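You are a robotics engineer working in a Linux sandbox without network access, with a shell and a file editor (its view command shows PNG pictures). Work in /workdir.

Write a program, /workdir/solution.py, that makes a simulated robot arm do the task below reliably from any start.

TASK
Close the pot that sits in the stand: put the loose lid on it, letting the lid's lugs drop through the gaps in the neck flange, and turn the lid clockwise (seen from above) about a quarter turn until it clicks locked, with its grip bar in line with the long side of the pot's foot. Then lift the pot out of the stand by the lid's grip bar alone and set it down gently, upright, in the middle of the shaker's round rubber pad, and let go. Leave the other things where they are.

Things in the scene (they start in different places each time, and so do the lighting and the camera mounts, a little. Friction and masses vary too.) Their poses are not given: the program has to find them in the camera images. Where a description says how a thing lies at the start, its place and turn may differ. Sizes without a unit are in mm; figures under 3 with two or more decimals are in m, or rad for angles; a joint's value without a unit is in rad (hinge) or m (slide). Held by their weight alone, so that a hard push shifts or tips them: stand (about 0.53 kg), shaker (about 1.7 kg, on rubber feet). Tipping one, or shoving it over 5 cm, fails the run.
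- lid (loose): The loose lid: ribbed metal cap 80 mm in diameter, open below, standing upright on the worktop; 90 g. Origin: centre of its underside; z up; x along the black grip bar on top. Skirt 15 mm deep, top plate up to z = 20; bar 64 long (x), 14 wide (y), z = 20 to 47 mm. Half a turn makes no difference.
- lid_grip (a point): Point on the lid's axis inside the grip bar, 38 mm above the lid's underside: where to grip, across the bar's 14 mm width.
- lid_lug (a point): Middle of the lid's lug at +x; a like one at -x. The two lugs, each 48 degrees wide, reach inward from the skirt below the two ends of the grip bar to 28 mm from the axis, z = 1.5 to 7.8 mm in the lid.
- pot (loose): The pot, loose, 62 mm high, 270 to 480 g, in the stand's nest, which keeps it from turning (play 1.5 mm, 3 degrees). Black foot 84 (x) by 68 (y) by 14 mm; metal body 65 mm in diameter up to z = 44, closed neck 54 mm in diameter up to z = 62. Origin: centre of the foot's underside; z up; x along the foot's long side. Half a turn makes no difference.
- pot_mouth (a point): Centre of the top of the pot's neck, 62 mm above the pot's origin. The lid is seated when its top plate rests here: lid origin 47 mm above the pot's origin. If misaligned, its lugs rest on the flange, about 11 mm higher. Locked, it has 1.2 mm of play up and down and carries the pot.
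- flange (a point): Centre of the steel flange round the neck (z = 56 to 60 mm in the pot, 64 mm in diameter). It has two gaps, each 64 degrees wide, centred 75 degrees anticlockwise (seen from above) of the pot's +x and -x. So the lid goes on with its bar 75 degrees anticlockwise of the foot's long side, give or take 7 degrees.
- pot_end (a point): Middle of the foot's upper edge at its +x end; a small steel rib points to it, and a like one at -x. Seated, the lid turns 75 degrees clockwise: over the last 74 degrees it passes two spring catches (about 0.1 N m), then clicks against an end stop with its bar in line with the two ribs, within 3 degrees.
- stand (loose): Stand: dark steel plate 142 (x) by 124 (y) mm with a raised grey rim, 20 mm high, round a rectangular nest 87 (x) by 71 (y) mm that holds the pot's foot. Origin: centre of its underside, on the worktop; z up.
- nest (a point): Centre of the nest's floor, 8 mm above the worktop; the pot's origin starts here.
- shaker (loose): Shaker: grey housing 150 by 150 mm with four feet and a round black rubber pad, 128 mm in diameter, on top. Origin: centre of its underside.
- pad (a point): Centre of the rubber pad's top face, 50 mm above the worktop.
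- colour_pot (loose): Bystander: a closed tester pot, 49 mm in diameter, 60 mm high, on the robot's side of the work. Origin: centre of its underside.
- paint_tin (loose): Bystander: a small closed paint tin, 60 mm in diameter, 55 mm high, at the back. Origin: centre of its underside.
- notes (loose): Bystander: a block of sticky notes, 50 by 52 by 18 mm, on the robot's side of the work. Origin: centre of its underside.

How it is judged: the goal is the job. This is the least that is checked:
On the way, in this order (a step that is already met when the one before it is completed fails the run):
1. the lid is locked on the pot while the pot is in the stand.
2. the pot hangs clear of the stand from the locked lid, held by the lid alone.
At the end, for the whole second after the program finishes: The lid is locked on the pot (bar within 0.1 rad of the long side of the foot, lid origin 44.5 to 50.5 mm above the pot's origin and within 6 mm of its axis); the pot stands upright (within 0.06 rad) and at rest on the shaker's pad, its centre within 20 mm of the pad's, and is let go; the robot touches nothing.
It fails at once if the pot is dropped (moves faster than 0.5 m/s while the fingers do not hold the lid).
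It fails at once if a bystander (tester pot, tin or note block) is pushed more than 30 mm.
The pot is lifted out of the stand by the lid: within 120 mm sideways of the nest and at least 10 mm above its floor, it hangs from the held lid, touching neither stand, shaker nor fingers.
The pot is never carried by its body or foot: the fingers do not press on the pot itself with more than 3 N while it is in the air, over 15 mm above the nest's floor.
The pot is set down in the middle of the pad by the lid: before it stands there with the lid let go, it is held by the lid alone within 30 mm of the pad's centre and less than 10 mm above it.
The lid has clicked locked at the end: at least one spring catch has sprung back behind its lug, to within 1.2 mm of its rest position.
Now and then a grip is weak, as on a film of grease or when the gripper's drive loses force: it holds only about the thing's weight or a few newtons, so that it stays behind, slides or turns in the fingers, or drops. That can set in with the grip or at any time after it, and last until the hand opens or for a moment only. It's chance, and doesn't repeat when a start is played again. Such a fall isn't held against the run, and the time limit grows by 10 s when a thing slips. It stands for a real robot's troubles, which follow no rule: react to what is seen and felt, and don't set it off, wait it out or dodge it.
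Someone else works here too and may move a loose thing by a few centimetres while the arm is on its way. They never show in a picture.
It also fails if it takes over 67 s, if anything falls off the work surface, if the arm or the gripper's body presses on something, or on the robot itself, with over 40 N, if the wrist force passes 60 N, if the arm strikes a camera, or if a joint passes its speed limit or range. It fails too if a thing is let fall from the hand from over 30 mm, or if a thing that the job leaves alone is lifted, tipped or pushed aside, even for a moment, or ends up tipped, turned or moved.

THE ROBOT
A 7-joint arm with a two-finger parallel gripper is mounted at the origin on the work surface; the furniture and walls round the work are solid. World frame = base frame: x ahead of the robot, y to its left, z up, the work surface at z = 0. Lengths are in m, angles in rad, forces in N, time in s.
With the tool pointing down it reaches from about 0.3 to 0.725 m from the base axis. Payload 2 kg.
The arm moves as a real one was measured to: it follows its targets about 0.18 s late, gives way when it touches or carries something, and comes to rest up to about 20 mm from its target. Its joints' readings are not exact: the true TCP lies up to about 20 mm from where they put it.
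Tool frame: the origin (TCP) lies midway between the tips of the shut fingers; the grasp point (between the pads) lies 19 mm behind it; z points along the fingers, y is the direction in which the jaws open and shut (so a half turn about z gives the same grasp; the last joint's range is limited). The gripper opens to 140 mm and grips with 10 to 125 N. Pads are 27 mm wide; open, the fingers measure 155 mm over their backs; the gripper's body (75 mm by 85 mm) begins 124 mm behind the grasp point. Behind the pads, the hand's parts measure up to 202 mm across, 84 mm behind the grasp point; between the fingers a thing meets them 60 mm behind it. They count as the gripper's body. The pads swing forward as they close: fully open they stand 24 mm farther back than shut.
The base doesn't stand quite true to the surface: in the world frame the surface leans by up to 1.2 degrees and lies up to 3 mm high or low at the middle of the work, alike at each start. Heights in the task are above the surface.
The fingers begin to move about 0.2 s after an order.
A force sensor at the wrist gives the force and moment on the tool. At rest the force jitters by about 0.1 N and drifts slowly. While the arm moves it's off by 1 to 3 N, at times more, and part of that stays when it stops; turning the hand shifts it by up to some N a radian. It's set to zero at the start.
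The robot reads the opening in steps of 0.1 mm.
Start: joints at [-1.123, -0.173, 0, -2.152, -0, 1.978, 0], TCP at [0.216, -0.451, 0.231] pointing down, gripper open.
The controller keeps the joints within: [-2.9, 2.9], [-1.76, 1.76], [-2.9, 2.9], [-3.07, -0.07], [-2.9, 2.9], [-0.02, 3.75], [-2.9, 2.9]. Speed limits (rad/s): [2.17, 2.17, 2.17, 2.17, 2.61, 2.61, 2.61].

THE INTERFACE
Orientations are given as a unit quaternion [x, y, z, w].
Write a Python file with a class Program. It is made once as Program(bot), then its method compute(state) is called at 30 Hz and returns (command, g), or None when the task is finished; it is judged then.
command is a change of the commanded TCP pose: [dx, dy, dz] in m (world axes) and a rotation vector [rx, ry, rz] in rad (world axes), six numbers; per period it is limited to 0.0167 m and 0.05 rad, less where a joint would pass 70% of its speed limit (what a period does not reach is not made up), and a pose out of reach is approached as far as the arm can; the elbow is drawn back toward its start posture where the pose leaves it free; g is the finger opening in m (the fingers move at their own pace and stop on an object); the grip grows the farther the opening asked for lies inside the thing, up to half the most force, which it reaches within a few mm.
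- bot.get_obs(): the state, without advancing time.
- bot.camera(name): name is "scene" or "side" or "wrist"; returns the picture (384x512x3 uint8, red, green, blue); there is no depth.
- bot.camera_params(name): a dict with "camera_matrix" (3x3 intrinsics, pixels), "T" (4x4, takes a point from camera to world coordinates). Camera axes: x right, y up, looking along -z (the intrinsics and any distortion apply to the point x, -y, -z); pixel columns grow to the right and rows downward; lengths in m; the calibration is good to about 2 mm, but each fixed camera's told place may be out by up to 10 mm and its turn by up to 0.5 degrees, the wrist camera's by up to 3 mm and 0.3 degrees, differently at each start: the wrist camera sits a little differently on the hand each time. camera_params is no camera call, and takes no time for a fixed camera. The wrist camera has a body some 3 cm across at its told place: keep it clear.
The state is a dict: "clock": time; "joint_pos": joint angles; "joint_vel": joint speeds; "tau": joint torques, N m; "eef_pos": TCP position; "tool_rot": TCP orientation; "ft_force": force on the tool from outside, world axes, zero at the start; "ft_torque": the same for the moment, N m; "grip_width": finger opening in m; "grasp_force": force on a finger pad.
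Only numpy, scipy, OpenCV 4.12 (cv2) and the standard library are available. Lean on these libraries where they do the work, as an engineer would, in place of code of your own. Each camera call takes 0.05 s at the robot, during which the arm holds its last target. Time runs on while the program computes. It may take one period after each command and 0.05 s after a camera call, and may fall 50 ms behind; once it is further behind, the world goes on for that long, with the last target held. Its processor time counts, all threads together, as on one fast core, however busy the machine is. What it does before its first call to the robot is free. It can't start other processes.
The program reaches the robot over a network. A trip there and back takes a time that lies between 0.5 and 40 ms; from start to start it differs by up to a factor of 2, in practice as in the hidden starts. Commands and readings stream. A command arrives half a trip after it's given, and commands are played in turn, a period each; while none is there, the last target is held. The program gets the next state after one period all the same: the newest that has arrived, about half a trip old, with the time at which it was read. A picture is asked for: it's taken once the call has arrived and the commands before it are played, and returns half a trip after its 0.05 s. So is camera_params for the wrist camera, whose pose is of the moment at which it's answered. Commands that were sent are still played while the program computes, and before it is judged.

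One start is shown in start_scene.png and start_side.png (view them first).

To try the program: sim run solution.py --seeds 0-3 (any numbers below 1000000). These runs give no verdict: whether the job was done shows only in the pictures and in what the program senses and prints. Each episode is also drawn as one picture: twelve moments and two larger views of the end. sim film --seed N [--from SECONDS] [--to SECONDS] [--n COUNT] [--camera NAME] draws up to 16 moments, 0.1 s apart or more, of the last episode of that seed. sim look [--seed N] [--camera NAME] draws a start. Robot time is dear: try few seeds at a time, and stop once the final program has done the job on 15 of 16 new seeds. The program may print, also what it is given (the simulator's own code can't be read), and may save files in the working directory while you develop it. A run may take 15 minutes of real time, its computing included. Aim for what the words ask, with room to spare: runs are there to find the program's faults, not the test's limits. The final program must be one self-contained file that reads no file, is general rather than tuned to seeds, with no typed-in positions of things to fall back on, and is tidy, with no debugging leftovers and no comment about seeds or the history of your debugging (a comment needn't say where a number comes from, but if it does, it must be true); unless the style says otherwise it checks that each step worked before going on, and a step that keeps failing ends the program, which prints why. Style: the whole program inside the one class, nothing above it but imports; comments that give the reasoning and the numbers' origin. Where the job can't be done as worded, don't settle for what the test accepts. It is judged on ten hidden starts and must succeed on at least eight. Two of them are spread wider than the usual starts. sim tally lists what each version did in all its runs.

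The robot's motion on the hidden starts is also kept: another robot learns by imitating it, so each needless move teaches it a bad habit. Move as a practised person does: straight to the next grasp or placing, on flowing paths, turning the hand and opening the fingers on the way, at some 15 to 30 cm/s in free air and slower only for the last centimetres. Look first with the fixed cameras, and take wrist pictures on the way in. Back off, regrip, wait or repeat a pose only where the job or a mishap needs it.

View /workdir/start_scene.png

View /workdir/start_side.png

```bash
cd /workdir; ls -la; sim --help; sim run --help; sim film --help; sim look --help; nproc; python3 -c "import cv2,scipy,numpy;print(cv2.__version__,scipy.__version__,numpy.__version__)"
```

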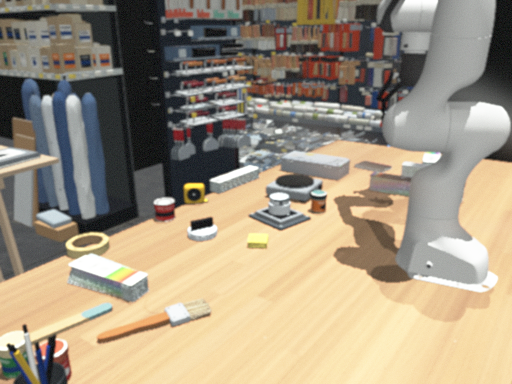

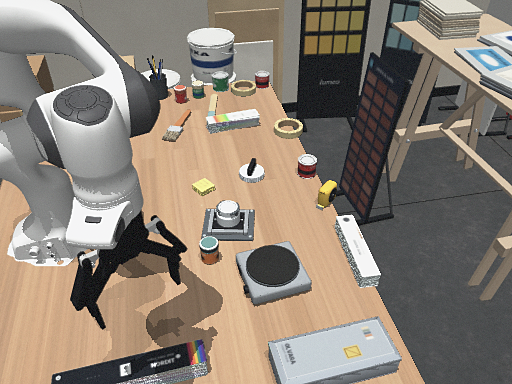

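```text
total 696
drwxr-xr-x  3 agent agent   4096 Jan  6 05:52 .
drwxr-xr-x 23 root  root    4096 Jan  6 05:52 ..
drwxr-xr-x  2 agent agent   4096 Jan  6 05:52 pics
-rw-r--r--  1 agent agent 327994 Jan  1  1970 start_scene.png
-rw-r--r--  1 agent agent 366362 Jan  1  1970 start_side.png
usage: sim [-h] {run,look,film,tally} ...

positional arguments:
  {run,look,film,tally}

options:
  -h, --help            show this help message and exit
usage: sim run [-h] [--seeds SEEDS] [--film] program

positional arguments:
  program

options:
  -h, --help     show this help message and exit
  --seeds SEEDS
  --film
usage: sim film [-h] [--seed SEED] [--from START] [--to STOP] [--n N]
                [--camera CAMERA]

options:
  -h, --help       show this help message and exit
  --seed SEED
  --from START
  --to STOP
  --n N
  --camera CAMERA
usage: sim look [-h] [--seed SEED] [--camera CAMERA]

options:
  -h, --help       show this help message and exit
  --seed SEED
  --camera CAMERA
4
4.12.0 1.16.1 2.3.5
```

```bash
cd /workdir; for s in 0 1 2 3; do sim look --seed $s; done; sim look --seed 0 --camera wrist; ls pics; sim tally
```

```text
picture: /workdir/pics/look_1.png
picture: /workdir/pics/look_2.png
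picture: /workdir/pics/look_3.png
picture: /workdir/pics/look_4.png
picture: /workdir/pics/look_5.png
look_1.png
look_2.png
look_3.png
look_4.png
look_5.png
no runs yet
```

```bash
cd /workdir; python3 -c "
import cv2,numpy as np
I=[cv2.imread(f'pics/look_{i}.png') for i in range(1,6)]
print([i.shape for i in I])
"
```

View /workdir/pics/look_1.png

View /workdir/pics/look_5.png

```text
[(384, 512, 3), (384, 512, 3), (384, 512, 3), (384, 512, 3), (384, 512, 3)]
```

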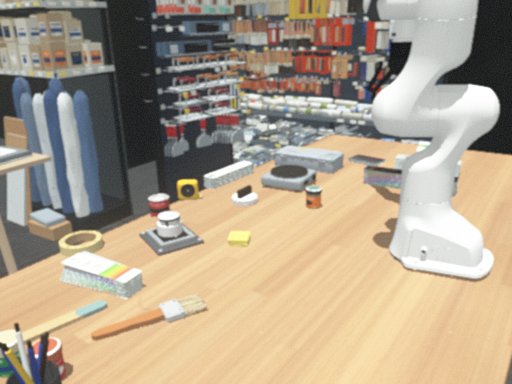

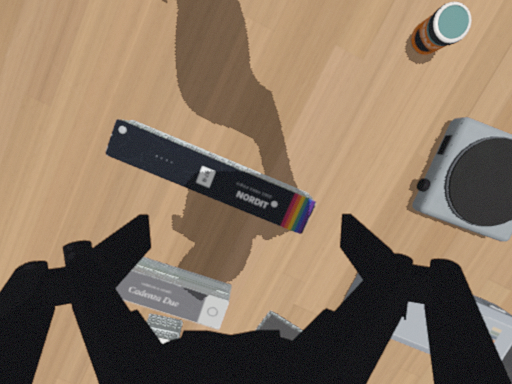

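```bash
cd /workdir; mkdir -p data; cat > probe.py <<'E'
import numpy as np, pickle, os, time
class Program:
    def __init__(s,bot):
        s.bot=bot
    def compute(s,st):
        d={'st':st}
        for n in('scene','side','wrist'):
            d[n]=(s.bot.camera(n),s.bot.camera_params(n))
        k=len([f for f in os.listdir('data') if f.startswith('start')])
        pickle.dump(d,open(f'data/start_{time.time_ns()}.pkl','wb'))
        np.set_printoptions(precision=4,suppress=True)
        print(st)
        for n in('scene','side','wrist'): print(n,d[n][1])
        print(s.bot.get_obs()['clock'])
        return None
E
sim run probe.py --seeds 0-1; ls data pics
for s in 0 1 2 3 4 5 6 7 8 9 10 11; do sim look --seed $s --camera side; done
```

```text
seed 0: ran (1.6 s)
  peaks (forces smoothed over 0.04 s; joint_speed as a share of its limit): {'wrist_N': 0.07, 'joint_speed': 0.0}
  printed:
    {'clock': 0.0, 'joint_pos': array([-1.123 , -0.1679,  0.    , -2.1511, -0.    ,  1.9785,  0.    ]), 'joint_vel': array([-0.0035, -0.0015, -0.003 , -0.0003,  0.0016,  0.0056,  0.0006]), 'tau': array([ -0.2864, -26.8847,  -0.537 ,  24.1483,   0.6364,   2.5912,
            -0.0271]), 'eef_pos': array([ 0.2164, -0.4505,  0.2287]), 'tool_rot': array([ 0.8465, -0.5325, -0.002 , -0.0012]), 'ft_force': array([0., 0., 0.]), 'ft_torque': array([-0.0014, -0.0009, -0.0021]), 'grasp_force': 0.0, 'grip_width': 0.139932}
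    scene {'camera_matrix': array([[454.3768,   0.    , 255.7938],
           [  0.    , 454.3768, 188.3748],
           [  0.    ,   0.    ,   1.    ]]), 'T': array([[-0.8208,  0.1613, -0.548 , -0.2576],
           [-0.5702, -0.2882,  0.7693,  1.0115],
           [-0.0338,  0.9439,  0.3285,  0.5063],
           [ 0.    ,  0.    ,  0.    ,  1.    ]])}
    side {'camera_matrix': array([[475.1283,   0.    , 257.3825],
           [  0.    , 475.1283, 195.5922],
           [  0.    ,   0.    ,   1.    ]]), 'T': array([[ 0.9773,  0.1379, -0.161 ,  0.286 ],
           [-0.212 ,  0.6246, -0.7516, -0.9994],
           [-0.0031,  0.7686,  0.6397,  0.9078],
           [ 0.    ,  0.    ,  0.    ,  1.    ]])}
    wrist {'camera_matrix': array([[284.7801,   0.    , 257.0411],
           [  0.    , 284.7801, 191.8202],
           [  0.    ,   0.    ,   1.    ]]), 'T': array([[ 0.9013, -0.4237, -0.0902,  0.1938],
           [ 0.4332,  0.8812,  0.1892, -0.3832],
           [-0.0007, -0.2096,  0.9778,  0.4527],
           [ 0.    ,  0.    ,  0.    ,  1.    ]])}
    0.2833
seed 1: ran (1.61 s)
  peaks (forces smoothed over 0.04 s; joint_speed as a share of its limit): {'wrist_N': 0.07, 'joint_speed': 0.0}
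  printed:
    {'clock': 0.0, 'joint_pos': array([-1.123 , -0.1679,  0.    , -2.1511,  0.    ,  1.9785, -0.    ]), 'joint_vel': array([-0.003 , -0.0002,  0.0036,  0.0027,  0.0021,  0.0029,  0.0016]), 'tau': array([ -0.2857, -26.8795,  -0.5345,  24.1545,   0.641 ,   2.5932,
            -0.0272]), 'eef_pos': array([ 0.2164, -0.4505,  0.2287]), 'tool_rot': array([ 0.8465, -0.5325, -0.002 , -0.0012]), 'ft_force': array([0., 0., 0.]), 'ft_torque': array([ 0.0021, -0.0047,  0.0014]), 'grasp_force': 0.0, 'grip_width': 0.139932}
    scene {'camera_matrix': array([[454.3768,   0.    , 255.7938],
           [  0.    , 454.3768, 188.3748],
           [  0.    ,   0.    ,   1.    ]]), 'T': array([[-0.8012,  0.186 , -0.5687, -0.2397],
           [-0.5982, -0.2726,  0.7536,  1.031 ],
           [-0.0149,  0.944 ,  0.3297,  0.5052],
           [ 0.    ,  0.    ,  0.    ,  1.    ]])}
    side {'camera_matrix': array([[475.1283,   0.    , 257.3825],
           [  0.    , 475.1283, 195.5922],
           [  0.    ,   0.    ,   1.    ]]), 'T': array([[ 0.9811,  0.1221, -0.15  ,  0.3033],
           [-0.1932,  0.654 , -0.7314, -0.9946],
           [ 0.0088,  0.7465,  0.6653,  0.9317],
           [ 0.    ,  0.    ,  0.    ,  1.    ]])}
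    wrist {'camera_matrix': array([[284.7801,   0.    , 257.0411],
           [  0.    , 284.7801, 191.8202],
           [  0.    ,   0.    ,   1.    ]]), 'T': array([[ 0.9013, -0.4237, -0.0902,  0.1938],
           [ 0.4332,  0.8812,  0.1892, -0.3832],
           [-0.0007, -0.2096,  0.9778,  0.4527],
           [ 0.    ,  0.    ,  0.    ,  1.    ]])}
    0.2917
2 run
data:
start_1799215250707376204.pkl
start_1799215250728820694.pkl

pics:
look_1.png
look_2.png
look_3.png
look_4.png
look_5.png
picture: /workdir/pics/look_6.png
picture: /workdir/pics/look_7.png
picture: /workdir/pics/look_8.png
picture: /workdir/pics/look_9.png
picture: /workdir/pics/look_10.png
picture: /workdir/pics/look_11.png
picture: /workdir/pics/look_12.png
picture: /workdir/pics/look_13.png
picture: /workdir/pics/look_14.png
picture: /workdir/pics/look_15.png
picture: /workdir/pics/look_16.png
picture: /workdir/pics/look_17.png
```

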